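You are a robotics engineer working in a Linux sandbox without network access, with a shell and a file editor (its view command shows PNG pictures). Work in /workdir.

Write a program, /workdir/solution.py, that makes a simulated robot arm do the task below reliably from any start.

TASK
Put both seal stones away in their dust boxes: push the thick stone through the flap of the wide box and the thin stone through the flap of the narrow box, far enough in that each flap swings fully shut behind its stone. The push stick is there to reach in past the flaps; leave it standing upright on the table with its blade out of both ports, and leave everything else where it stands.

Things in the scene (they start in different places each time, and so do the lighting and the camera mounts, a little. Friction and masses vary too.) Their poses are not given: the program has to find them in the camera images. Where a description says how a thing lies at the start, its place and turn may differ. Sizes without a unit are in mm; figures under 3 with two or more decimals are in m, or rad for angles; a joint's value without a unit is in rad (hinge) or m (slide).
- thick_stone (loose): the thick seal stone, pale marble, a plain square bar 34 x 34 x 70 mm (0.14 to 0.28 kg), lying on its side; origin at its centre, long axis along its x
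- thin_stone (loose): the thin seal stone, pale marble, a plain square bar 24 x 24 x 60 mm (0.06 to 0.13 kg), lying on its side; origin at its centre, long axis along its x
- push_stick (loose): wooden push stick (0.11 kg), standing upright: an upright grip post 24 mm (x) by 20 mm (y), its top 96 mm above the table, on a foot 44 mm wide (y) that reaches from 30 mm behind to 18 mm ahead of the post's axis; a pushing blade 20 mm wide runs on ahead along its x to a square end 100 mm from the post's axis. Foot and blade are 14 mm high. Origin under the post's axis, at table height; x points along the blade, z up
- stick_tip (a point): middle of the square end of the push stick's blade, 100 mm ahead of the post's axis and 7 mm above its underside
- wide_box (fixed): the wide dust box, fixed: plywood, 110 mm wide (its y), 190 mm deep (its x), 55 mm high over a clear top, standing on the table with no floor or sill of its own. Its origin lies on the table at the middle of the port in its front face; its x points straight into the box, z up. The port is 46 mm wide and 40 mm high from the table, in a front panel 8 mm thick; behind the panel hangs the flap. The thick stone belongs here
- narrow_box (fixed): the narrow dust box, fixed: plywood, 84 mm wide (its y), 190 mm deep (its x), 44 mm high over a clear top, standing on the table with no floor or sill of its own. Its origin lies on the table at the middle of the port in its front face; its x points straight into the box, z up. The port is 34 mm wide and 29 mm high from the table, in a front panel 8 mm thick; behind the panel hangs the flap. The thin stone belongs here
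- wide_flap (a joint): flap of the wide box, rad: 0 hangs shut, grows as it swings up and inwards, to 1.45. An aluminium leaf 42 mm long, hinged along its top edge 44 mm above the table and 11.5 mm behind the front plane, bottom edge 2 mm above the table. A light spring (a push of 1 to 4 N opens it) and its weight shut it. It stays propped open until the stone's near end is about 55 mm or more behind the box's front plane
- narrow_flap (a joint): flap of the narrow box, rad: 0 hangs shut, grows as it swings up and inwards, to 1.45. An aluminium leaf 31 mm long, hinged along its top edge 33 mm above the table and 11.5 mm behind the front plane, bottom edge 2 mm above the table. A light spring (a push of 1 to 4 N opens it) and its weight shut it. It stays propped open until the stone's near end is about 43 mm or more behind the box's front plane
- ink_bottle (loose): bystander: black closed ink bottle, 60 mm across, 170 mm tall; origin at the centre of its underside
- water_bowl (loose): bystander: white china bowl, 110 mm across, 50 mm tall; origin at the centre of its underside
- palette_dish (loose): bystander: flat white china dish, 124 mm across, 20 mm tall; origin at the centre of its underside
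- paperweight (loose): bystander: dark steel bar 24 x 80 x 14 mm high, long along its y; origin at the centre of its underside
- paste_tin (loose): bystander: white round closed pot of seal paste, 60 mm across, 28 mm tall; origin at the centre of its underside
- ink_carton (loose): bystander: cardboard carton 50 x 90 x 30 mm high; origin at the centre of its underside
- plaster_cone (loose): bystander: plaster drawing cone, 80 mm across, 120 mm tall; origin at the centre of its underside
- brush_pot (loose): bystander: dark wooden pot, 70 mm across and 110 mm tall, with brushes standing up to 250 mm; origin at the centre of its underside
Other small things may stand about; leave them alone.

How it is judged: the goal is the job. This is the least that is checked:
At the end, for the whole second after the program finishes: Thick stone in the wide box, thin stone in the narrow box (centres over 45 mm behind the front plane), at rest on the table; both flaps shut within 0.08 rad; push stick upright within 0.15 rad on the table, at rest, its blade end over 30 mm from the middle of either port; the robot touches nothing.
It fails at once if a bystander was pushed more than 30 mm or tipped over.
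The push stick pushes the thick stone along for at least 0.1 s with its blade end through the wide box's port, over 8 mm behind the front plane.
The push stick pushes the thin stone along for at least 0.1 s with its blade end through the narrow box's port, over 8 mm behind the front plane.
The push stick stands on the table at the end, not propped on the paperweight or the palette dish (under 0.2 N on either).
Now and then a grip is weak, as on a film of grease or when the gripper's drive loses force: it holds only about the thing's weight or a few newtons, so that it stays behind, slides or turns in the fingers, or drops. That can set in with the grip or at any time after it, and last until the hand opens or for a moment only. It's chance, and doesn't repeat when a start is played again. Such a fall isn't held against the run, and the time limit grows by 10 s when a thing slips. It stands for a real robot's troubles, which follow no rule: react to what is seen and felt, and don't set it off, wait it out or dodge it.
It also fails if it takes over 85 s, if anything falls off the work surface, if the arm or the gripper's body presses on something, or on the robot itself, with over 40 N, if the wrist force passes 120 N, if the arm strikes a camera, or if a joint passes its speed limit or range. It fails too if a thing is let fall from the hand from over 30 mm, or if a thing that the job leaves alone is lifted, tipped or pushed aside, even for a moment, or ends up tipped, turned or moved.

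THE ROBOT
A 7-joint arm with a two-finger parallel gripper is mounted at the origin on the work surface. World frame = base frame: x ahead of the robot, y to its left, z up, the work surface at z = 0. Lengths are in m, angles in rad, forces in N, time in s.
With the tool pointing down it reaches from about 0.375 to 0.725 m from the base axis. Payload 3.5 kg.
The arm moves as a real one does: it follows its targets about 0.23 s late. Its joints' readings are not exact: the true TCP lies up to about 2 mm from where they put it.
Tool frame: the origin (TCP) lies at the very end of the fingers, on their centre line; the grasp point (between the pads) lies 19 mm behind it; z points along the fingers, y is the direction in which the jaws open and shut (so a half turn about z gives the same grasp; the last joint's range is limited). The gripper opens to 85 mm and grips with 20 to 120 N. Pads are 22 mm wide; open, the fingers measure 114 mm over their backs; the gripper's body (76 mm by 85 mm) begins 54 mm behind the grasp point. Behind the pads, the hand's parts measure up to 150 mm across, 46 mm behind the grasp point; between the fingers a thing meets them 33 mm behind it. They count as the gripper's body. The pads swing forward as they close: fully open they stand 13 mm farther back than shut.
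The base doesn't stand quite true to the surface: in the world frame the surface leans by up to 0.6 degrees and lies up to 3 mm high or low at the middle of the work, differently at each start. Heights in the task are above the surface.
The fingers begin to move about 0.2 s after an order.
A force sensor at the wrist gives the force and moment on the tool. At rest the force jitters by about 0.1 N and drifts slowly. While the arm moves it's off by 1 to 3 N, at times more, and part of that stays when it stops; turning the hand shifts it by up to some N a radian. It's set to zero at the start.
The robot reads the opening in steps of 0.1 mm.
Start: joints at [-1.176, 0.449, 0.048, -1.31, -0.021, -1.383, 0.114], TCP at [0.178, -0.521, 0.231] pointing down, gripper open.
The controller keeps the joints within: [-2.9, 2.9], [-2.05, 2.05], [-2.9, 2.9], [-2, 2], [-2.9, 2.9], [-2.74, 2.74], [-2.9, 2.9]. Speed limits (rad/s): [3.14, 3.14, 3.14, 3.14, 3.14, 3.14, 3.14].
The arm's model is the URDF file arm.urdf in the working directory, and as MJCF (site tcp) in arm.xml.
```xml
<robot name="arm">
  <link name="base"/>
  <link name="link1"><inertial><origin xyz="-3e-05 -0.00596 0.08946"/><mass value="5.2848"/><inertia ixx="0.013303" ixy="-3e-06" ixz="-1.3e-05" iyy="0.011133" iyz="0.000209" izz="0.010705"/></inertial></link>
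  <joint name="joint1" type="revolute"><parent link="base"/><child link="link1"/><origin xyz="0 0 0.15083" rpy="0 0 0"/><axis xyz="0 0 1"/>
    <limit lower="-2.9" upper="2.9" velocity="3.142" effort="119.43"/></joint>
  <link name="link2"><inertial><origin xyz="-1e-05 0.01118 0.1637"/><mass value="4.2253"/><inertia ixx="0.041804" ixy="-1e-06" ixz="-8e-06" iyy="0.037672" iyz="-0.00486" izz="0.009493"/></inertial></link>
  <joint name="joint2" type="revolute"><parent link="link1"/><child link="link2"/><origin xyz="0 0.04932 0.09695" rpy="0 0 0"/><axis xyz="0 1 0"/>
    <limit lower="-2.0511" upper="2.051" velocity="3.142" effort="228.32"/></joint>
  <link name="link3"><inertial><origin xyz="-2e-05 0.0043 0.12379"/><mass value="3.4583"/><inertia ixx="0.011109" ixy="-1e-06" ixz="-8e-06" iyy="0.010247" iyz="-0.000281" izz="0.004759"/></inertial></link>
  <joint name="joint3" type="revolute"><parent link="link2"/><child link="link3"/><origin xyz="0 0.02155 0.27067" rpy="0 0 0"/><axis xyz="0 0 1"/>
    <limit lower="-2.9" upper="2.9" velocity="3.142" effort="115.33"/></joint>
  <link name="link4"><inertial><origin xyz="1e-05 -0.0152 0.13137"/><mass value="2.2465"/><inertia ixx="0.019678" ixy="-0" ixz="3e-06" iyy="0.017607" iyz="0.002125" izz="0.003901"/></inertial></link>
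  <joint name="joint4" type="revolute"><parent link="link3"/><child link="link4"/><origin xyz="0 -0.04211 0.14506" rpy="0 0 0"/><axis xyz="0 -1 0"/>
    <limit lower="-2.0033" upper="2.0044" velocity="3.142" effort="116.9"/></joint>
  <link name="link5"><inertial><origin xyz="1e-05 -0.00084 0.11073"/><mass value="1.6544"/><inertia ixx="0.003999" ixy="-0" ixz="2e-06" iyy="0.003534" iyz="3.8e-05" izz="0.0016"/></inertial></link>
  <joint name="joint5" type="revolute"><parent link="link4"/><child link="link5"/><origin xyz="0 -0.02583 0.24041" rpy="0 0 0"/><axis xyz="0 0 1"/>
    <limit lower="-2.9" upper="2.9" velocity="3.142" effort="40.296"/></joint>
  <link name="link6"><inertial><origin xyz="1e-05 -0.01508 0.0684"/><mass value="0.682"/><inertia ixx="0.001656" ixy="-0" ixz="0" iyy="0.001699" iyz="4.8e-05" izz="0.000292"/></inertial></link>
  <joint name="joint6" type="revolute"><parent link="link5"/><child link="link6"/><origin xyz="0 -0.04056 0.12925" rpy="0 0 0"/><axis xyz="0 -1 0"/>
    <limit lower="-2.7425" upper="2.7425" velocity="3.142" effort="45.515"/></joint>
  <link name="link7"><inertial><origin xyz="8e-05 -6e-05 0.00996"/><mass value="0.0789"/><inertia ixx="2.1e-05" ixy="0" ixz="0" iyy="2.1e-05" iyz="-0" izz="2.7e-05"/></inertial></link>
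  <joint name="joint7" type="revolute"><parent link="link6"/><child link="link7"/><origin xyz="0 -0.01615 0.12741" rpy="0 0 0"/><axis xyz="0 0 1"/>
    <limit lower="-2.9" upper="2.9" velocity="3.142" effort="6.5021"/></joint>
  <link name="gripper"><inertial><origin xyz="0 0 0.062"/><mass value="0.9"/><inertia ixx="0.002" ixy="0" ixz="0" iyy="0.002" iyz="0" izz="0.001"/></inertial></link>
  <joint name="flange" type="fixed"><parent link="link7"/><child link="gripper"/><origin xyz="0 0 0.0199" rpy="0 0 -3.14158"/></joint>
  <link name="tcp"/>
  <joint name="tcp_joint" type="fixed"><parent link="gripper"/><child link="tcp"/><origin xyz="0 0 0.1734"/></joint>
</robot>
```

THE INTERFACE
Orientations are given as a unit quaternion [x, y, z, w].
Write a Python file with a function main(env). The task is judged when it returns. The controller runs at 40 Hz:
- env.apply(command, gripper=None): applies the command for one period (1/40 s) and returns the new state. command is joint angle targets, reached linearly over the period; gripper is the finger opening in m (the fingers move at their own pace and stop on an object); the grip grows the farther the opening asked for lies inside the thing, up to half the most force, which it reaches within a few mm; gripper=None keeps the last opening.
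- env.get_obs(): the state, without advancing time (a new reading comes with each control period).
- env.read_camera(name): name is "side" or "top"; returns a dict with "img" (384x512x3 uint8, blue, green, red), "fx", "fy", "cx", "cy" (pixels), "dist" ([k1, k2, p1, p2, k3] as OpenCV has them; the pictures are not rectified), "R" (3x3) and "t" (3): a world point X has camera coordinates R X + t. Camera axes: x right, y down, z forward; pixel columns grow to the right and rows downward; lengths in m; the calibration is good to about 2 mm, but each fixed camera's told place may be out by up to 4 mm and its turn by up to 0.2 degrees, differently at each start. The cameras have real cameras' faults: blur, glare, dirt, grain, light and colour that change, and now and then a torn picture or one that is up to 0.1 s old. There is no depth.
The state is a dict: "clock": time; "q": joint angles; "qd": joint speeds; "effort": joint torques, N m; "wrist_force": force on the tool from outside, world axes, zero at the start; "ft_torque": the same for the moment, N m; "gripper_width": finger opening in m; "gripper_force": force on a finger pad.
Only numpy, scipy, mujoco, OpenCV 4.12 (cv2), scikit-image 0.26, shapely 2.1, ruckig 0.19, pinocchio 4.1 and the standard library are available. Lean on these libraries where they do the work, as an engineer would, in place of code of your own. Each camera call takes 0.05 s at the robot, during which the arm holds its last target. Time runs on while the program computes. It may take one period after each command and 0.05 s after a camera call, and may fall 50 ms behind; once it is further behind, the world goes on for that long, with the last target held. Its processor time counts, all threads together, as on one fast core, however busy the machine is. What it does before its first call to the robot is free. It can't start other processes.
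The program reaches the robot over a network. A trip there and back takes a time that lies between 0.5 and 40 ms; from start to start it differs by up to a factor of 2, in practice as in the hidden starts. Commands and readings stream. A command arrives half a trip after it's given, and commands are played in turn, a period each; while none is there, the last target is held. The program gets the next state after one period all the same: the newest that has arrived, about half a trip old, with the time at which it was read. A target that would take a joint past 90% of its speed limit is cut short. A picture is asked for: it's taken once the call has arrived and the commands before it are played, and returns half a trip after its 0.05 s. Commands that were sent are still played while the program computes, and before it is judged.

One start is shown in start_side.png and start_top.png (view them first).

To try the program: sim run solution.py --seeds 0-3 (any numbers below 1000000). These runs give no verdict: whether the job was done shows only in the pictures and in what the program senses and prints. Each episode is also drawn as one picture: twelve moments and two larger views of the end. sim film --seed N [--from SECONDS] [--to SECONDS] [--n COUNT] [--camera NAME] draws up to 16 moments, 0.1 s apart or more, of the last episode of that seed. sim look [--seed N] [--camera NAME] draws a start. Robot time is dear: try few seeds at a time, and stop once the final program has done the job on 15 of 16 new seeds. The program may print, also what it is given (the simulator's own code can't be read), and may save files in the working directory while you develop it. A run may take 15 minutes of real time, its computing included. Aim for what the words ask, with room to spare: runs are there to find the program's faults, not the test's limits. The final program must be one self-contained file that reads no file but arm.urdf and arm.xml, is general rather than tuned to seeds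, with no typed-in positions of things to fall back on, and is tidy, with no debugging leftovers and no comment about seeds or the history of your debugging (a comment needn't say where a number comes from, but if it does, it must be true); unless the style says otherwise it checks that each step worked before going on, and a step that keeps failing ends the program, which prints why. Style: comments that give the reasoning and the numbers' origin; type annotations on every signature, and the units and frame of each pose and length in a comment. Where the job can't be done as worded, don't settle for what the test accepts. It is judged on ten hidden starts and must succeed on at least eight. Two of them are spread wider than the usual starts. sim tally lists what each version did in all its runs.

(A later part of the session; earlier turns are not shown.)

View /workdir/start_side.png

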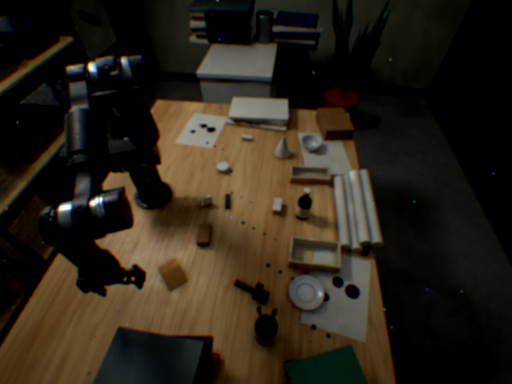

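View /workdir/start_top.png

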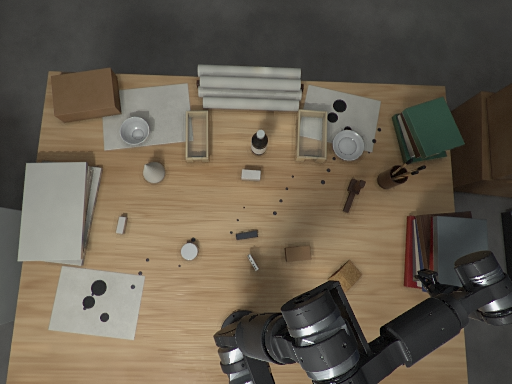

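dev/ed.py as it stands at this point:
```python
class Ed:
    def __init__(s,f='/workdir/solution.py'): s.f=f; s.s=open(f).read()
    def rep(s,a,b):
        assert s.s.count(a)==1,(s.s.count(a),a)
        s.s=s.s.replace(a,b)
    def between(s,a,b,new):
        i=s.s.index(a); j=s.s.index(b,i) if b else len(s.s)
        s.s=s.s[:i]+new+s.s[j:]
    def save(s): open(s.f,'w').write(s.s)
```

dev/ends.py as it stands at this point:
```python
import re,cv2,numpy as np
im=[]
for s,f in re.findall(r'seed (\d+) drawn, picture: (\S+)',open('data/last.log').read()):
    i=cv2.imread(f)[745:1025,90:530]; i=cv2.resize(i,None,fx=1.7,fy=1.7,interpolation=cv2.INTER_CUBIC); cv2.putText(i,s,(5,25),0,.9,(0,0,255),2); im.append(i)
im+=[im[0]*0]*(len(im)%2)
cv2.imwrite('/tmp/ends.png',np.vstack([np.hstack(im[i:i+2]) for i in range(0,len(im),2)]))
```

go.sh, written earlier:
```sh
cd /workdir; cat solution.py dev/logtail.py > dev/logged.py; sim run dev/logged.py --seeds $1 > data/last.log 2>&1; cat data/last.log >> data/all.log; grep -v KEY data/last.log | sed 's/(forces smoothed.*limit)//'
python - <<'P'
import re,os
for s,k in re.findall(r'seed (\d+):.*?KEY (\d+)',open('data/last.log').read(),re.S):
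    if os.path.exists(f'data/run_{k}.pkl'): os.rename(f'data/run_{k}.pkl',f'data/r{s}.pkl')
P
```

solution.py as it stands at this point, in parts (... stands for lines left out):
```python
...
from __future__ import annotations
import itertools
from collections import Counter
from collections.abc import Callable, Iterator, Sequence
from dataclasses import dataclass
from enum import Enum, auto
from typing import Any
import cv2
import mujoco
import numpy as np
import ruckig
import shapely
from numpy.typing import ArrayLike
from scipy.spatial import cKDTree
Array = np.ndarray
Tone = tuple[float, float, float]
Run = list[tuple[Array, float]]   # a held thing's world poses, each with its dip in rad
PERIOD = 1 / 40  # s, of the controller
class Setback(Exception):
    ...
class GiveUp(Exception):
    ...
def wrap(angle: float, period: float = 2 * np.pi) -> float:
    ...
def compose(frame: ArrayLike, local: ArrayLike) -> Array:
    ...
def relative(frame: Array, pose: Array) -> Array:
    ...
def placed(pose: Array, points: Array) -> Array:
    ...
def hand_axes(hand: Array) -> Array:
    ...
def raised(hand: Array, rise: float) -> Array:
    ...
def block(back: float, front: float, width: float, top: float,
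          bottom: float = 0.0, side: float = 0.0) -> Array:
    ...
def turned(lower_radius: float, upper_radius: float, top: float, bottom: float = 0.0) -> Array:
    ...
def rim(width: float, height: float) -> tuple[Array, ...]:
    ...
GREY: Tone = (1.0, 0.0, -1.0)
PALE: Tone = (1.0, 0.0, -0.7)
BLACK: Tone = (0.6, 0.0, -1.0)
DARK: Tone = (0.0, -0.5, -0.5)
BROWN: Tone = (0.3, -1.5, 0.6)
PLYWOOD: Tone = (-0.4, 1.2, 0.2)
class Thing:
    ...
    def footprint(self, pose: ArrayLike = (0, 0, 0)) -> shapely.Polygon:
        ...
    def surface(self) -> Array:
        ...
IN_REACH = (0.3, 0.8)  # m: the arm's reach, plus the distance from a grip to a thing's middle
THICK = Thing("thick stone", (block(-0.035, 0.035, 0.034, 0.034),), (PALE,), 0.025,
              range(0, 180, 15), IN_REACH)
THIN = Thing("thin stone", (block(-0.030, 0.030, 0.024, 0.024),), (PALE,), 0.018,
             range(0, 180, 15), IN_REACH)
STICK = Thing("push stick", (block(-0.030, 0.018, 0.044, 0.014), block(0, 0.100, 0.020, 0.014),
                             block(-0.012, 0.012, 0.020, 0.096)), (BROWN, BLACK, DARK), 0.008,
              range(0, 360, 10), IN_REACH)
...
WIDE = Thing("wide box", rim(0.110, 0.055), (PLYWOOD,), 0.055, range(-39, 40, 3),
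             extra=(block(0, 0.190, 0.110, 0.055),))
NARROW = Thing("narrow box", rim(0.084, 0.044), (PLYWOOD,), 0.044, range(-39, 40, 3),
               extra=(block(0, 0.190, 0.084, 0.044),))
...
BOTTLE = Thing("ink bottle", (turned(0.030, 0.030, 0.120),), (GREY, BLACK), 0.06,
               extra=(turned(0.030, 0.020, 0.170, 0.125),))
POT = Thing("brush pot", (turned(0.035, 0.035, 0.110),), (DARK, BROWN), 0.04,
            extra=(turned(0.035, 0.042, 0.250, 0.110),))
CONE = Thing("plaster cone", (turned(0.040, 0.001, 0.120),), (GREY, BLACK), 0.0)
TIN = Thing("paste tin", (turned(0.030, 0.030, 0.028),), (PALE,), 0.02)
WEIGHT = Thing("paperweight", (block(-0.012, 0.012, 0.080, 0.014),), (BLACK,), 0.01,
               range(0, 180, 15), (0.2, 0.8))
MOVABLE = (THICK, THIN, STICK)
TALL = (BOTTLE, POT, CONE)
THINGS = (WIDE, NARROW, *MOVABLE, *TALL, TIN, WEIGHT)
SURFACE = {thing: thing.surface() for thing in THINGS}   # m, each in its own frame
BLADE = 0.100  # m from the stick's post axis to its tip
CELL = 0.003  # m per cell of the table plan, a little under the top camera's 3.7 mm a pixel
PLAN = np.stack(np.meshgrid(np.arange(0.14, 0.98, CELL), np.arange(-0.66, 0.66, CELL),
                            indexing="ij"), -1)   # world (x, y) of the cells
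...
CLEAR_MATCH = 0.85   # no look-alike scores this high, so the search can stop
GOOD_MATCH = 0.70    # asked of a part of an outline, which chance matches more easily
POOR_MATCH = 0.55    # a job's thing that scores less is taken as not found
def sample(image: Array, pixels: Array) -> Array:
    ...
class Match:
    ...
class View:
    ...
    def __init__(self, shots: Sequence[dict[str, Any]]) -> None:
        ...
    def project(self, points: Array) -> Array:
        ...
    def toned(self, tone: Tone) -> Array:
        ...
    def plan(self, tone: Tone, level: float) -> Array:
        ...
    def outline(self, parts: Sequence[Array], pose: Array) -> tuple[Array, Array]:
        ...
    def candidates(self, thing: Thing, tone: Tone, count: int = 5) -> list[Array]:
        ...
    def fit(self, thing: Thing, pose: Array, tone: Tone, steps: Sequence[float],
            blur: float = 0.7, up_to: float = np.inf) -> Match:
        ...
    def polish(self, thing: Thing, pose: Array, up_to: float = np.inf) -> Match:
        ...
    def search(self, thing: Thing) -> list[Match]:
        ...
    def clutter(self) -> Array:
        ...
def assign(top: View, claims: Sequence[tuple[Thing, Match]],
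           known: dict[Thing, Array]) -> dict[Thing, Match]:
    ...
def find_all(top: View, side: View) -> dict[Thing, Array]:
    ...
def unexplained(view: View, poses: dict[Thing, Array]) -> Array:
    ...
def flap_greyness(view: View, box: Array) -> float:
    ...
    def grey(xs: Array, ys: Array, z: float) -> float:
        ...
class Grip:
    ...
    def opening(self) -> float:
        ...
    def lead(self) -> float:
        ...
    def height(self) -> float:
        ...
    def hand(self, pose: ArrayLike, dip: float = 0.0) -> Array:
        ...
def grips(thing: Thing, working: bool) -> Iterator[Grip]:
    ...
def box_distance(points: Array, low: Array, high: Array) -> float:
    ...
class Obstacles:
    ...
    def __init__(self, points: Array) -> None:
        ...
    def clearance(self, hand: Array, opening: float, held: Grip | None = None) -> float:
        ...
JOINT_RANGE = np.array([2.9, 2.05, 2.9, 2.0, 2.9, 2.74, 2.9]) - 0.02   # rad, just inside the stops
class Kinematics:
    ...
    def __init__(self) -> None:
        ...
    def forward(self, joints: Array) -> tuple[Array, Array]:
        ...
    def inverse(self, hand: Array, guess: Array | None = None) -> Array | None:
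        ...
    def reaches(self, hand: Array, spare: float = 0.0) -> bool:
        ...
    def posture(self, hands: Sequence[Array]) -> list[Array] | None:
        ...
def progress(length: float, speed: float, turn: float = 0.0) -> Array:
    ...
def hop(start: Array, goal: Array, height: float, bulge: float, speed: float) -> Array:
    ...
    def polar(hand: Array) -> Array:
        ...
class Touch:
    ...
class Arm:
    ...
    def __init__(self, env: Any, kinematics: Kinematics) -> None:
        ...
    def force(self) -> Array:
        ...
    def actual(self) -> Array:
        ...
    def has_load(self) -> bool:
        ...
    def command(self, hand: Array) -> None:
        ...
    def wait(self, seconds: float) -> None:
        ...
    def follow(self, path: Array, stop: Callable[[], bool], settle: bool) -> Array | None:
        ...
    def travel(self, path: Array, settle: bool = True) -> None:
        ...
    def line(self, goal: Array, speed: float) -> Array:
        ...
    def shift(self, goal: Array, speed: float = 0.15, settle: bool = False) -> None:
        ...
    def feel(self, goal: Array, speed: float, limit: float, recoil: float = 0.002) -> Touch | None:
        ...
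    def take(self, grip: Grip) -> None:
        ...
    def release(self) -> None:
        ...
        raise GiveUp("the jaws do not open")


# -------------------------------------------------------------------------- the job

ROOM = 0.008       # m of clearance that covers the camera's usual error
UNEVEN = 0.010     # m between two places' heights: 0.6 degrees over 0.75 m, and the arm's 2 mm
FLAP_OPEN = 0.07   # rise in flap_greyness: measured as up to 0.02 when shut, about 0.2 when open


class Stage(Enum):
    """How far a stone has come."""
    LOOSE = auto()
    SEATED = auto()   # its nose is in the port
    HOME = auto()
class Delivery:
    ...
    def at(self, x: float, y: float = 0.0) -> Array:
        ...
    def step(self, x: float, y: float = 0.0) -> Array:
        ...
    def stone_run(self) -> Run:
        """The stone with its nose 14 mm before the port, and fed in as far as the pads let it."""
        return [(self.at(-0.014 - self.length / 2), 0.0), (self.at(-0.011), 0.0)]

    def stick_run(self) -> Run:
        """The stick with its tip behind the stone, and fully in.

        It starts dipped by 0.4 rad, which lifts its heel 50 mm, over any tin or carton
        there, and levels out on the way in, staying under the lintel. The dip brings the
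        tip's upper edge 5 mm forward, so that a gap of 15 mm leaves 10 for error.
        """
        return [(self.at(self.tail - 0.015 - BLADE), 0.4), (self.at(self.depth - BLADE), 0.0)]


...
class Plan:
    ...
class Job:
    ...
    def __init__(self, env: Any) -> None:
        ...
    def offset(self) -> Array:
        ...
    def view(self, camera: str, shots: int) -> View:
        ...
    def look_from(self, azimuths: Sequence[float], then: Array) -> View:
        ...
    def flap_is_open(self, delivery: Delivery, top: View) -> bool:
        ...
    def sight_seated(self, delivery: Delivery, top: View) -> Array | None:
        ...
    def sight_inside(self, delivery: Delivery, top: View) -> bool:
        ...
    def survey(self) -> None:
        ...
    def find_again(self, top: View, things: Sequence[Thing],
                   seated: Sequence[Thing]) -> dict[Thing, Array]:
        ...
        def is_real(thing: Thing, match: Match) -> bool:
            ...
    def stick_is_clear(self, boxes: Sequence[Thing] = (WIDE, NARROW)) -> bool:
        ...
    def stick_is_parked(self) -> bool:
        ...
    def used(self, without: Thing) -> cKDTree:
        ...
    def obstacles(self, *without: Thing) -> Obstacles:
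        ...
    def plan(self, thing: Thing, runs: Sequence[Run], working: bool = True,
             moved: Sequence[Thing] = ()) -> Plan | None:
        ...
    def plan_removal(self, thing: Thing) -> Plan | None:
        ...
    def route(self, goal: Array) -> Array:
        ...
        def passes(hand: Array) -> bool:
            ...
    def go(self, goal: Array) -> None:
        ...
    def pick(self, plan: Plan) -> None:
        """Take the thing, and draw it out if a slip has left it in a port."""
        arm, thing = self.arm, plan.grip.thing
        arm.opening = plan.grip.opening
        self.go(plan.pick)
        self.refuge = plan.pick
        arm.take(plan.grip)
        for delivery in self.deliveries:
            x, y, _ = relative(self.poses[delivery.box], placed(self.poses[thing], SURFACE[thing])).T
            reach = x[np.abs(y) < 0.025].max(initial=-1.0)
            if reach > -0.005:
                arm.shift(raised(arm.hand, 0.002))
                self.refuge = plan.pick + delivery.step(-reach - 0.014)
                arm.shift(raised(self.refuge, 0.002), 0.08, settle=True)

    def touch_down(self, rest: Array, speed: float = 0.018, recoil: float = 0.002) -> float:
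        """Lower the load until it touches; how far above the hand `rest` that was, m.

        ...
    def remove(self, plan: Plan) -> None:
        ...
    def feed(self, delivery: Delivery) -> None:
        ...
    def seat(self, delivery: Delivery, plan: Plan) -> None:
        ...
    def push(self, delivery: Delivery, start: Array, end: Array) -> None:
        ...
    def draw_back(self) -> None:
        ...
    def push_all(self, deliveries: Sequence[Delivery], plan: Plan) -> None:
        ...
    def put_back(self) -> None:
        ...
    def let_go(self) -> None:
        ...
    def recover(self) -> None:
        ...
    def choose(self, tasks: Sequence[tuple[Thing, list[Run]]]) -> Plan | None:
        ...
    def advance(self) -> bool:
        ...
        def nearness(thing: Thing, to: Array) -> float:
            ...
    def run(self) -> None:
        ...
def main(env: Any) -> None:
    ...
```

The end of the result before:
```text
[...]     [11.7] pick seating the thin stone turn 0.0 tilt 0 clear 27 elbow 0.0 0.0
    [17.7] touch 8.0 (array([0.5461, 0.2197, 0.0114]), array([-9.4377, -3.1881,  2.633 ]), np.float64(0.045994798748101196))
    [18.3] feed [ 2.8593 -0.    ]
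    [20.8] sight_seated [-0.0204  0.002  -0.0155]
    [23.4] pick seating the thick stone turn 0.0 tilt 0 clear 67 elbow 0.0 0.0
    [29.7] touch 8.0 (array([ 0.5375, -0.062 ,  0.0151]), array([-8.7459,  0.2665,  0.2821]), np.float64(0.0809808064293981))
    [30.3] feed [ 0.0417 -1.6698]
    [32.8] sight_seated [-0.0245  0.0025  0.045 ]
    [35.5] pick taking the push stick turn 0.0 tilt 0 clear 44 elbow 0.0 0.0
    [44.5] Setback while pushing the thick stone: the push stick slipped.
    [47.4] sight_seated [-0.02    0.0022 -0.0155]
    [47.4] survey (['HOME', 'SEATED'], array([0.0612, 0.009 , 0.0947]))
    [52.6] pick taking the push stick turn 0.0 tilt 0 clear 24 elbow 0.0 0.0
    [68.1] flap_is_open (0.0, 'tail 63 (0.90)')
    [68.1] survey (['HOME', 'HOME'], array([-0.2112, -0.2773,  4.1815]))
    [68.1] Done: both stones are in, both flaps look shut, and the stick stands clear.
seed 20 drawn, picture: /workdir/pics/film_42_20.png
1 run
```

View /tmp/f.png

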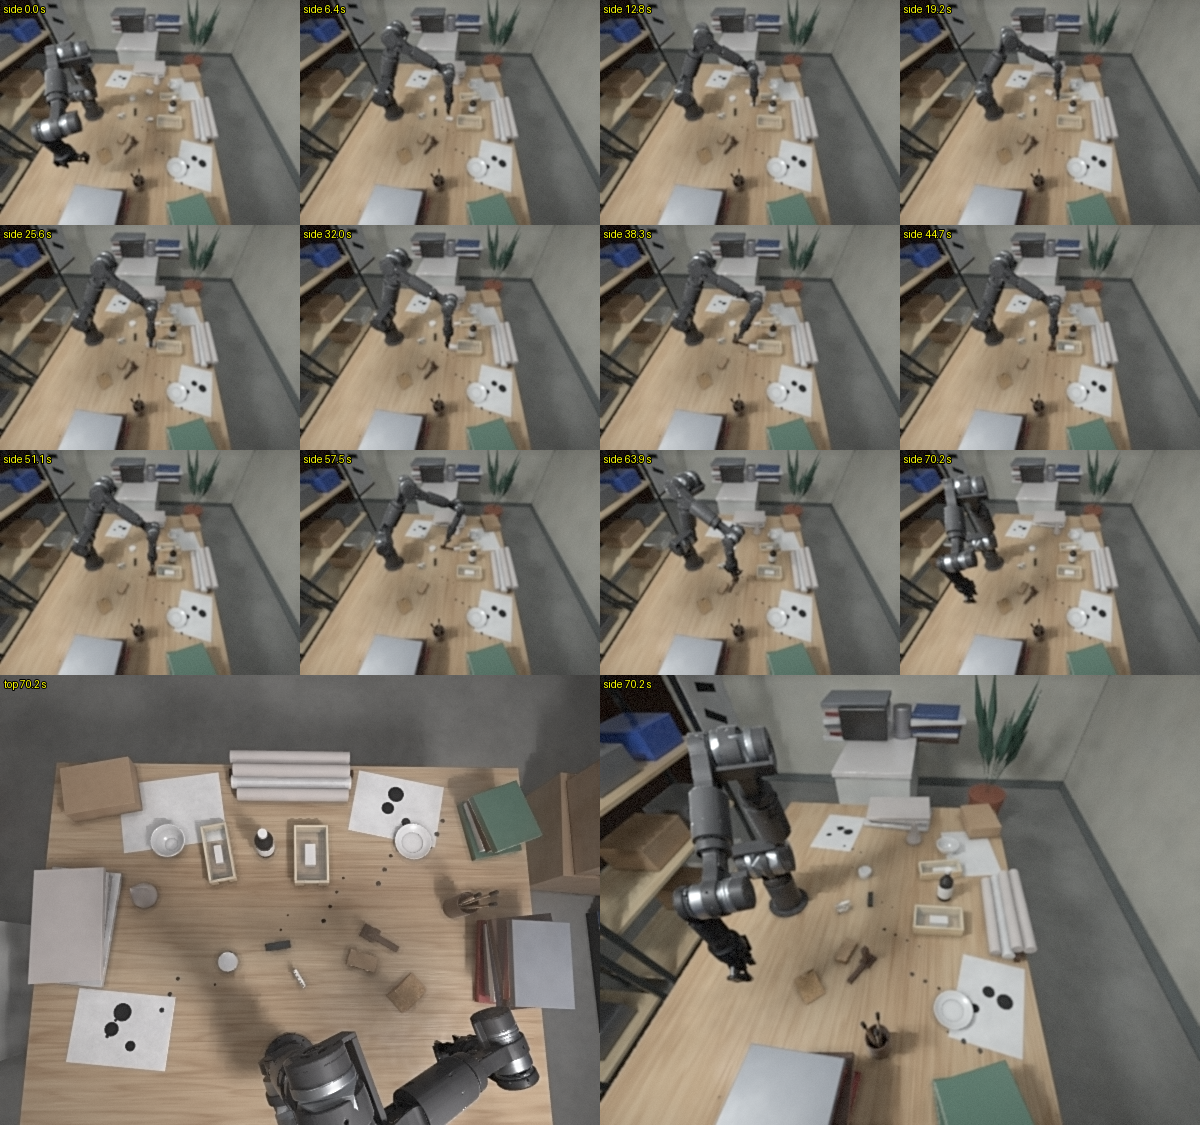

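```bash
cd /workdir; cat > /tmp/e.py <<'E'
import sys; sys.path.insert(0,'dev')
from ed import Ed
e=Ed()
e.rep('''                arm.shift(raised(arm.hand, 0.002))
                self.refuge = plan.pick + delivery.step(-reach - 0.014)
                arm.shift(raised(self.refuge, 0.002), 0.08, settle=True)
''','''                self.refuge = plan.pick + delivery.step(-reach - 0.014)
                lift, dip = (0.005, DIP) if thing is STICK else (0.002, 0.0)
                dipping = plan.grip.hand(self.poses[thing], dip) - plan.grip.hand(self.poses[thing])
                arm.shift(raised(arm.hand, lift))
                arm.shift(raised(self.refuge + dipping, lift), 0.06, settle=True)
''')
e.rep("FLAP_OPEN = 0.07","DIP = 0.4          # rad of pitch that lifts the stick's heel 50 mm, over a tin or carton\nFLAP_OPEN = 0.07")
e.between("        It starts dipped by 0.4","        return [(self.at(self.tail",'''        There may be no room for the stick to lie flat before the box, so it starts dipped
        and levels out on the way in, staying under the lintel. The dip brings the tip's
        upper edge 5 mm forward, so that a gap of 15 mm leaves 10 for error.
        """
''')
e.rep("BLADE), 0.4)","BLADE), DIP)")
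e.save()
e=Ed('dev/logtail.py')
e.s+="_trace(Job,'sight_inside',lambda r,s,d,t:(d.stone.name,r,_depth(s,d,t)))\n"
e.save()
E
python /tmp/e.py; awk 'length>100{print NR": "$0}' solution.py; sed -n '/^# -* grips and/,/^# -* the job/p' solution.py; for s in 102 114 176 208; do bash dev/go.sh $s; cat data/last.log >> /tmp/acc.log; done; mv /tmp/acc.log data/last.log; python dev/ends.py
```

View /tmp/ends.png

```text
310:             contrast = sample(image, pixels - blur * normals) - sample(image, pixels + blur * normals)
632:         return np.array([*position, self.hand[3], np.arctan2(-axes[2, 0], axes[2, 2]), self.hand[5]])
821:         hand = np.array([0.42 * np.cos(azimuth), 0.42 * np.sin(azimuth), 0.18, azimuth + twist, 0, 0])
836:         match = max((top.polish(delivery.stone, compose(box, [nose - half, 0, 0]), up_to=0.035 - half)
891:         boxes = shapely.union_all([box.footprint(self.poses[box]).convex_hull for box in (WIDE, NARROW)])
898:                     or thing.footprint(match.pose).intersects(thing.footprint(self.first_poses[thing])))
953:                 gap = min(run_gap, np.inf if thing in moved else at_pick.clearance(pick, grip.opening))
954:                 # Room counts up to 14 mm. Then comes an upright hand, jaws with slack, a short turn.
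956:                          - 0.0003 * (abs(wrap(pick[3] - hands[0][0][3])) + abs(wrap(hands[0][0][3]))))
982:                  and others.clearance(upright.hand(places[i] + self.offset), upright.opening) > 0.02)
1004:             away = [np.hypot(*(hand - end)[:2]) + 0.05 * abs(hand[3] - end[3]) for end in (start, goal)]
1032:             x, y, _ = relative(self.poses[delivery.box], placed(self.poses[thing], SURFACE[thing])).T
1047:         touch = arm.feel(raised(arm.hand, rest[2] - UNEVEN - 0.004 - arm.hand[2]), speed, 3.0, recoil)
1085:             if entered and beyond < 0.016 - nose:   # the nose could touch here too: is a lintel above?
1127:         top = self.look_from((bearing - 0.6, bearing + 0.6), self.poses[loose[0].stone if loose else STICK])
# ---------------------------------------------------------------- grips and clearance

@dataclass(frozen=True)
class Grip:
    """A way of holding a thing, with the grasp point over its origin."""
    thing: Thing
    width: float   # m of thing between the pads
    turn: float    # rad from the thing's x to the hand's heading
    tilt: float    # rad of lean, as in a hand

    @property
    def opening(self) -> float:
        """Jaw gap in m for taking and leaving: 12 mm a side covers the camera's error."""
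        return min(self.width + 0.024, 0.085)

    @property
    def lead(self) -> float:
        """How far the pads (22 mm wide) stand out from the grasp point, away from the lean, m."""
        return 0.011 * np.cos(self.tilt) + 0.019 * abs(np.sin(self.tilt))

    @property
    def height(self) -> float:
        """TCP above the thing's underside, m.

        On a stone, 10 mm clears a table that may lie 6 mm high. On the post, 60 mm puts
        the whole pad on wood and the fingertips above both boxes. A lean dips a pad's corner.
        """
        return (0.060 if self.thing is STICK else 0.010) + 0.011 * abs(np.sin(self.tilt))

    def hand(self, pose: ArrayLike, dip: float = 0.0) -> Array:
        """The hand that holds the thing at `pose`, the stick pitched `dip` rad onto its tip."""
        # The TCP, in the thing's frame, lies 19 mm beyond the grasp point.
        x, y, yaw = compose([0, 0, self.turn], [-0.019 * np.sin(self.tilt), 0, 0])
        x, z, _ = compose([BLADE, 0, -dip], [x - BLADE, self.height, 0])   # in the upright plane
        x, y, yaw = compose(pose, [x, y, yaw])
        return np.array([x, y, z, yaw, self.tilt + dip * np.cos(self.turn), 0.0])


def grips(thing: Thing, working: bool) -> Iterator[Grip]:
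    """The ways to hold a thing.

    A working grip has the jaws across the thing, so that they centre it and square it
    to the direction of the push. With a stone, the hand may not lean towards the box.
    To merely move a thing, a grip from end to end will do as well.
    """
    length, width = np.ptp(thing.parts[-1][0], axis=0)[:2]
    feeding = working and thing is not STICK
    turns = (0, np.pi) if working else (0, np.pi, np.pi / 2, -np.pi / 2)
    for tilt, turn in itertools.product((0, -0.25, 0.25, -0.5, 0.5), turns):
        if not (feeding and tilt * np.cos(turn) > 0):
            yield Grip(thing, width if turn in (0, np.pi) else length, turn, tilt)


def box_distance(points: Array, low: Array, high: Array) -> float:
    """Least distance (m, negative inside) from points to axis-aligned boxes in one frame."""
    beyond = np.maximum(low - points[:, None], points[:, None] - high)
    distance = np.linalg.norm(np.maximum(beyond, 0), axis=2) + np.minimum(beyond.max(2), 0)
    return float(distance.min(initial=1.0))


class Obstacles:
    """World points that the hand and its load must keep away from."""

    def __init__(self, points: Array) -> None:
        self.points = points
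        self.tree = cKDTree(points[:, :2])

    def clearance(self, hand: Array, opening: float, held: Grip | None = None) -> float:
        """Least distance in m from the points to the hand (`opening` m) and what it holds."""
        near = self.points[self.tree.query_ball_point(hand[:2], 0.14 + 0.3 * abs(hand[4]))]
        near = (near - hand[:3]) @ hand_axes(hand)
        # Half sizes in x and y, and the span in z; m, hand frame. Fingertips, body and the
        # linkages' span are from the task; the rest is estimated from pictures and model.
        jaw = opening / 2
        half_x, half_y, bottom, top = np.array([
            (0.012, jaw + 0.0145, 0.0, 0.050),    # fingertips
            (0.016, jaw + 0.0325, 0.050, 0.080),  # their linkages
            (0.016, 0.069, 0.080, 0.125),         # knuckles
            (0.038, 0.043, 0.073, 0.175),         # body
            (0.052, 0.052, 0.175, 0.270),         # last wrist joint
            (0.100, 0.100, 0.270, 0.400)]).T      # the offset joint above it
        gap = box_distance(near[near[:, 2] > -0.03],
                           np.c_[-half_x, -half_y, bottom], np.c_[half_x, half_y, top])
        if held is not None:
            on_thing = held.hand((0, 0, 0))
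            local = near @ hand_axes(on_thing).T + on_thing[:3]
            parts = np.array(held.thing.parts)
            gap = min(gap, box_distance(local, parts.min((1, 2)), parts.max((1, 2))))
        return gap


# -------------------------------------------------------------------------- the arm

JOINT_RANGE = np.array([2.9, 2.05, 2.9, 2.0, 2.9, 2.74, 2.9]) - 0.02   # rad, just inside the stops


class Kinematics:
    """Forward and inverse kinematics of the TCP, from the arm's model."""

    def __init__(self) -> None:
        self.model = mujoco.MjModel.from_xml_path("arm.xml")
        self.data = mujoco.MjData(self.model)
        self.site = self.model.site("tcp").id

    def forward(self, joints: Array) -> tuple[Array, Array]:
        """The TCP's position and the hand frame's axes, in the world."""
        self.data.qpos[:] = joints
        mujoco.mj_kinematics(self.model, self.data)
        axes = self.data.site_xmat[self.site].reshape(3, 3) * [1, -1, -1]
        return self.data.site_xpos[self.site].copy(), axes

    def inverse(self, hand: Array, guess: Array | None = None) -> Array | None:
        """Joint angles that give the hand, whatever their range; None if out of reach."""
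        if guess is None:   # the elbow-up posture at mid reach, linearised from the model
            swing, elbow = np.arctan2(hand[1], hand[0]) + 0.1, hand[5]
            guess = np.array([swing - 0.7 * elbow, 0.6, elbow, -1.5, -0.6 * elbow, -1.0,
                              swing + 0.45 * elbow - hand[3]])
        joints, goal, jacobian = guess.copy(), hand_axes(hand), np.zeros((6, 7))
        joints[2] = hand[5]
        free = [0, 1, 3, 4, 5, 6]
        for _ in range(15):
            position, axes = self.forward(joints)
            turn = goal @ axes.T
            error = np.concatenate([hand[:3] - position, (turn - turn.T)[[2, 0, 1], [1, 2, 0]] / 2])
            if np.abs(error).max() < 1e-5:
                return joints
            mujoco.mj_comPos(self.model, self.data)
            mujoco.mj_jacSite(self.model, self.data, jacobian[:3], jacobian[3:], self.site)
            joints[free] += np.clip(np.linalg.solve(jacobian[:, free], error), -0.5, 0.5)
        return None

    def reaches(self, hand: Array, spare: float = 0.0) -> bool:
        """Whether the hand leaves each joint `spare` rad of range, and elbow and wrist bent."""
        joints = self.inverse(hand)
        return (joints is not None and joints[3] < -0.3 and joints[5] < -0.3
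                and bool(np.all(np.abs(joints) < JOINT_RANGE - spare)))

    def posture(self, hands: Sequence[Array]) -> list[Array] | None:
        """The hands with one winding of the wrist and one elbow angle that suit them all.

        Swinging the elbow buys up to 0.4 rad of wrist turn, or 40 mm of near reach.
        """
        swing = np.arctan2(hands[0][1], hands[0][0]) + 0.1
        twist = wrap(hands[0][3] - swing)
        twists = [t for t in (twist, twist - np.copysign(2 * np.pi, twist)) if abs(t) < 3.6]
        for elbow, twist in itertools.product((0, -0.3, 0.3, -0.6, 0.6, -0.9, 0.9), twists):
            posed = [np.array([*hand[:3], swing + twist + wrap(hand[3] - hands[0][3]),
                               hand[4], elbow]) for hand in hands]
            # Leave room for felt corrections, and for coming in from 60 mm above.
            if all(self.reaches(hand, 0.03) for hand in (*posed, raised(posed[0], 0.06))):
                return posed
        return None


def progress(length: float, speed: float, turn: float = 0.0) -> Array:
    """Share of a smooth move done after each period: `length` m at `speed` m/s, `turn` rad."""
    length, turn = max(length, 1e-4), max(turn, 1e-4)
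    move = ruckig.InputParameter(1)
    move.target_position = [1.0]
    # 2 rad/s is two thirds of the joints' limit; 1.8 m/s^2 adds little to a load's weight.
    move.max_velocity = [min(speed / length, 2.0 / turn)]
    move.max_acceleration = [min(1.8 / length, 7.0 / turn)]
    move.max_jerk = [min(12.0 / length, 40.0 / turn)]
    trajectory = ruckig.Trajectory(1)
    ruckig.Ruckig(1).calculate(move, trajectory)
    times = np.linspace(0, trajectory.duration, int(trajectory.duration / PERIOD) + 2)[1:]
    return np.array([trajectory.at_time(time)[0][0] for time in times])


def hop(start: Array, goal: Array, height: float, bulge: float, speed: float) -> Array:
    """Hands, one a period: up to a TCP `height` (m), round the base, and down on the goal.

    The arc bows outwards by `bulge` m. The three legs overlap by 0.15 s, which saves the
    stops and moves the hand sideways by only about 7 mm before it is up.
    """
    def polar(hand: Array) -> Array:
        return np.array([np.hypot(hand[0], hand[1]), np.arctan2(hand[1], hand[0]), *hand[2:]])

    climb, descent = max(height - start[2], 0), max(height - goal[2], 0)
    change = polar(raised(goal, descent)) - polar(raised(start, climb))
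    radius = polar(start)[0] + change[0] / 2
    turn = max(abs(change[3] - change[1]) + 0.5 * abs(change[5]),
               abs(change[1]) + abs(change[5]) + 2 * abs(change[4]))
    up = progress(climb, 0.4)
    length = np.linalg.norm([abs(change[0]) + 2.5 * abs(bulge), radius * change[1], change[2]])
    across = progress(length, speed, turn)
    down = progress(descent, 0.18)
    leave = max(len(up) - 6, 0)
    sink = max(leave + len(across) - min(6, len(down)), len(up))
    ticks = np.arange(sink + len(down))
    up, across, down = (np.interp(ticks, first + np.arange(len(leg)), leg, left=0)
                        for first, leg in ((0, up), (leave, across), (sink, down)))
    path = polar(start) + across[:, None] * change
    radius, azimuth = path[:, 0] + bulge * np.sin(np.pi * across), path[:, 1].copy()
    path[:, 0], path[:, 1] = radius * np.cos(azimuth), radius * np.sin(azimuth)
    path[:, 2] += up * climb - down * descent
    return path


@dataclass(frozen=True)
class Touch:
    """A contact: the actual hand, and the force (N) and moment (N m) it made, in world axes."""
    hand: Array
    force: Array
    moment: Array


class Arm:
    """Moves the hand and watches the wrist force and the grip meanwhile."""

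    def __init__(self, env: Any, kinematics: Kinematics) -> None:
        self.env, self.kinematics = env, kinematics
        self.state = env.get_obs()
        self.joints = np.array(self.state["q"], float)   # rad, last commanded
        position, axes = kinematics.forward(self.joints)
        self.hand = np.array([*position, np.arctan2(axes[1, 0], axes[0, 0]), 0, self.joints[2]])
        self.opening = 0.085   # m, last commanded
        self.held: Grip | None = None

    @property
    def force(self) -> Array:
        """Force on the tool, N, world axes."""
        return np.array(self.state["wrist_force"])

    @property
    def actual(self) -> Array:
        """The commanded hand, with position and lean as the joints' readings have them."""
        position, axes = self.kinematics.forward(self.state["q"])
        return np.array([*position, self.hand[3], np.arctan2(-axes[2, 0], axes[2, 2]), self.hand[5]])

    def has_load(self) -> bool:
        """Whether the jaws still stand at the held thing's width, within 4 mm."""
        return self.held is not None and abs(self.state["gripper_width"] - self.held.width) < 0.004

    def command(self, hand: Array) -> None:
        """Aim at the hand for one period, or more if a joint would pass 2.4 of its 3.14 rad/s."""
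        joints = self.kinematics.inverse(hand, self.joints)
        if joints is None or np.any(np.abs(joints) > JOINT_RANGE + 0.01):
            raise Setback("the hand is at the end of its reach")
        periods = 1 + int(np.abs(joints - self.joints).max() / (2.4 * PERIOD))
        for target in np.linspace(self.joints, joints, periods + 1)[1:]:
            self.state = self.env.apply(target, self.opening)
        self.hand, self.joints = hand, joints

    def wait(self, seconds: float) -> None:
        """Hold still."""
        for _ in range(round(seconds / PERIOD)):
            self.command(self.hand)

    def follow(self, path: Array, stop: Callable[[], bool], settle: bool) -> Array | None:
        """Play the hands. If `stop` comes true, break off and return the actual hand."""
        # The arm runs 0.23 s late, so the end of its move is watched for 0.3 s more.
        for hand in itertools.chain(path, [path[-1]] * (12 if settle else 0)):
            self.command(hand)
            if self.held is not None and not self.has_load():
                raise Setback(f"the {self.held.thing.name} slipped")
            if stop():
                return self.actual
        return None

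    def travel(self, path: Array, settle: bool = True) -> None:
        """Play a path through free space; 15 N is far above the moving sensor's error."""
        limit = np.linalg.norm(self.force) + 15
        stopped = self.follow(path, lambda: np.linalg.norm(self.force) > limit, settle)
        if stopped is not None:
            for hand in np.linspace(self.hand, stopped, 5)[1:]:
                self.command(hand)
            raise Setback("the hand met something on its way")

    def line(self, goal: Array, speed: float) -> Array:
        """Hands, one a period, straight to the goal at up to `speed` m/s."""
        change = goal - self.hand
        shares = progress(float(np.linalg.norm(change[:3])), speed, np.abs(change[3:]).max())
        return self.hand + shares[:, None] * change

    def shift(self, goal: Array, speed: float = 0.15, settle: bool = False) -> None:
        """Move straight to the goal through free space."""
        self.travel(self.line(goal, speed), settle)

    def feel(self, goal: Array, speed: float, limit: float, recoil: float = 0.002) -> Touch | None:
        """Move straight for the goal at `speed` m/s, and stop if `limit` N resist."""
        way = (goal - self.hand)[:3] / np.linalg.norm((goal - self.hand)[:3])
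        force, moment = self.force, np.array(self.state["ft_torque"])
        hand = self.follow(self.line(goal, speed), lambda: (force - self.force) @ way > limit, True)
        if hand is None:
            return None
        touch = Touch(hand, self.force - force, self.state["ft_torque"] - moment)
        # The target has run on ahead. Take it back, and `recoil` m more to unwind the servos.
        self.command(hand - np.pad(recoil * way, (0, 3)))
        self.wait(0.25)
        return touch

    def take(self, grip: Grip) -> None:
        """Close on the thing. Asking for 10 mm less gives full force and shows a loss."""
        self.opening = grip.width - 0.010
        widths = []
        while len(widths) < 60:
            self.command(self.hand)
            widths.append(self.state["gripper_width"])
            if len(widths) > 14 and np.ptp(widths[-5:]) < 0.00025:   # past the 0.2 s dead time
                break
        self.held = grip
        if not self.has_load():
            raise Setback(f"the jaws shut to {widths[-1] * 1000:.0f} mm on the {grip.thing.name}")
        if self.state["gripper_force"] < 20:   # N; a sound grip reads about 60
            raise Setback(f"the grip on the {grip.thing.name} is weak")

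    def release(self) -> None:
        """Open just enough to leave the thing."""
        self.opening, self.held = self.held.opening, None
        for _ in range(60):
            self.command(self.hand)
            if self.state["gripper_width"] > self.opening - 0.005:
                return
        raise GiveUp("the jaws do not open")


# -------------------------------------------------------------------------- the job
seed 102: ran (56.05 s, 1.59 s of it while the program computed)
  peaks : {'wrist_N': 27.37, 'joint_speed': 0.59}
  printed:
    [4.6] pick seating the thick stone turn 0.0 tilt 0 clear 17 elbow 0.0 0.0
    [11.0] feed [-1.9236  0.    ]
    [13.5] sight_seated [-0.0223  0.0032  0.0129]
    [16.4] pick seating the thin stone turn 0.0 tilt 0 clear 48 elbow 0.0 0.0
    [23.8] feed [-0.9156 -2.8493]
    [26.2] sight_seated [-0.0185  0.0008  0.0232]
    [28.4] pick taking the push stick turn 0.0 tilt 0 clear 12 elbow 0.0 0.0
    [54.0] sight_inside ('thick stone', False, 'tail 73 (0.66)')
    [54.0] flap_is_open (-0.0, 'tail 73 (0.66)')
    [54.0] sight_inside ('thin stone', True, 'tail 69 (0.87)')
    [54.0] survey (['HOME', 'HOME'], array([-0.1353, -0.3685,  5.1159]))
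    [54.0] Done: both stones are in, both flaps look shut, and the stick stands clear.
seed 102 drawn, picture: /workdir/pics/film_43_102.png
1 run
seed 114: ran (68.47 s, 2.27 s of it while the program computed)
  peaks : {'wrist_N': 21.34, 'joint_speed': 0.64}
  printed:
    [4.7] pick seating the thick stone turn 0.0 tilt 0 clear 11 elbow 0.0 0.0
    [11.5] feed [ 3.4537 -0.    ]
    [14.1] sight_seated [-0.0233 -0.006  -0.0321]
    [16.5] pick moving the thin stone aside turn 1.6 tilt 0 clear 28 elbow 0.0 0.0
    [23.1] sight_seated [-0.0232 -0.0058 -0.0257]
    [23.1] survey (['SEATED', 'LOOSE'], array([-0.2807, -0.2943,  2.4104]))
    [26.5] pick seating the thin stone turn 0.0 tilt 0 clear 43 elbow 0.0 0.0
    [32.7] feed [5.1917 5.7417]
    [35.2] sight_seated [-0.0189 -0.0012 -0.0232]
    [38.7] pick taking the push stick turn 0.0 tilt 0.5 clear 22 elbow -0.6 0.0
    [66.4] sight_inside ('thick stone', True, 'tail 71 (0.89)')
    [66.4] sight_inside ('thin stone', True, 'tail 67 (0.94)')
    [66.4] survey (['HOME', 'HOME'], array([-0.2814, -0.2949,  2.4112]))
    [66.4] Done: both stones are in, both flaps look shut, and the stick stands clear.
seed 114 drawn, picture: /workdir/pics/film_44_114.png
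1 run
seed 176: ran (74.78 s, 2.47 s of it while the program computed)
  peaks : {'wrist_N': 21.31, 'joint_speed': 0.67}
  printed:
    [4.7] pick seating the thick stone turn 0.0 tilt 0 clear 27 elbow 0.0 0.0
    [11.5] feed [2.7935 0.    ]
    [14.0] sight_seated [-0.0216 -0.0023 -0.    ]
    [17.4] pick seating the thin stone turn 0.0 tilt -0.5 clear 7 elbow -0.9 -0.6
    [17.8] Setback while seating the thin stone: the thin stone slipped.
    [21.1] sight_seated [-0.0215 -0.0028 -0.0129]
    [21.1] survey (['SEATED', 'LOOSE'], array([-0.1698,  0.1052,  4.1411]))
    [24.9] pick seating the thin stone turn 0.0 tilt -0.5 clear 7 elbow -0.9 -0.6
    [32.7] feed [3.9331 3.0426]
    [35.7] sight_seated [-0.0171  0.0017  0.0542]
    [39.4] pick taking the push stick turn 0.0 tilt -0.5 clear 22 elbow 0.0 -0.6
    [39.9] Setback while pushing the thick stone: the push stick slipped.
    [42.8] sight_seated [-0.0216 -0.0023 -0.    ]
    [42.8] sight_seated [-0.0174  0.0015  0.0542]
    [42.8] survey (['SEATED', 'SEATED'], array([-0.169 ,  0.1035,  4.1448]))
    [46.0] pick taking the push stick turn 0.0 tilt -0.5 clear 22 elbow 0.0 -0.6
    [72.7] sight_inside ('thick stone', True, 'tail 73 (0.88)')
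    [72.7] sight_inside ('thin stone', True, 'tail 69 (0.87)')
    [72.7] survey (['HOME', 'HOME'], array([-0.1699,  0.105 ,  4.1266]))
    [72.7] Done: both stones are in, both flaps look shut, and the stick stands clear.
seed 176 drawn, picture: /workdir/pics/film_45_176.png
1 run
seed 208: ran (70.42 s, 2.2 s of it while the program computed)
  peaks : {'wrist_N': 18.9, 'joint_speed': 0.71}
  printed:
    [4.6] pick seating the thin stone turn 0.0 tilt 0 clear 40 elbow 0.0 0.0
    [11.3] feed [7.4304 0.    ]
    [13.9] sight_seated [-0.017  -0.0022  0.0077]
    [18.2] pick moving the thick stone aside turn -1.6 tilt -0.25 clear 30 elbow 0.0 0.0
    [25.1] sight_seated [-0.017  -0.0022  0.0077]
    [25.1] survey (['LOOSE', 'SEATED'], array([-0.2118,  0.2459,  2.5618]))
    [28.8] pick seating the thick stone turn 0.0 tilt 0 clear 31 elbow 0.0 0.0
    [36.2] feed [4.1898 3.5043]
    [38.8] sight_seated [-0.0214  0.001   0.0129]
    [41.8] pick taking the push stick turn 0.0 tilt 0 clear 58 elbow 0.0 0.0
    [68.3] sight_inside ('thick stone', True, 'tail 76 (0.83)')
    [68.3] sight_inside ('thin stone', True, 'tail 69 (0.87)')
    [68.3] survey (['HOME', 'HOME'], array([-0.2098,  0.2472,  2.5574]))
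    [68.3] Done: both stones are in, both flaps look shut, and the stick stands clear.
seed 208 drawn, picture: /workdir/pics/film_46_208.png
1 run
```

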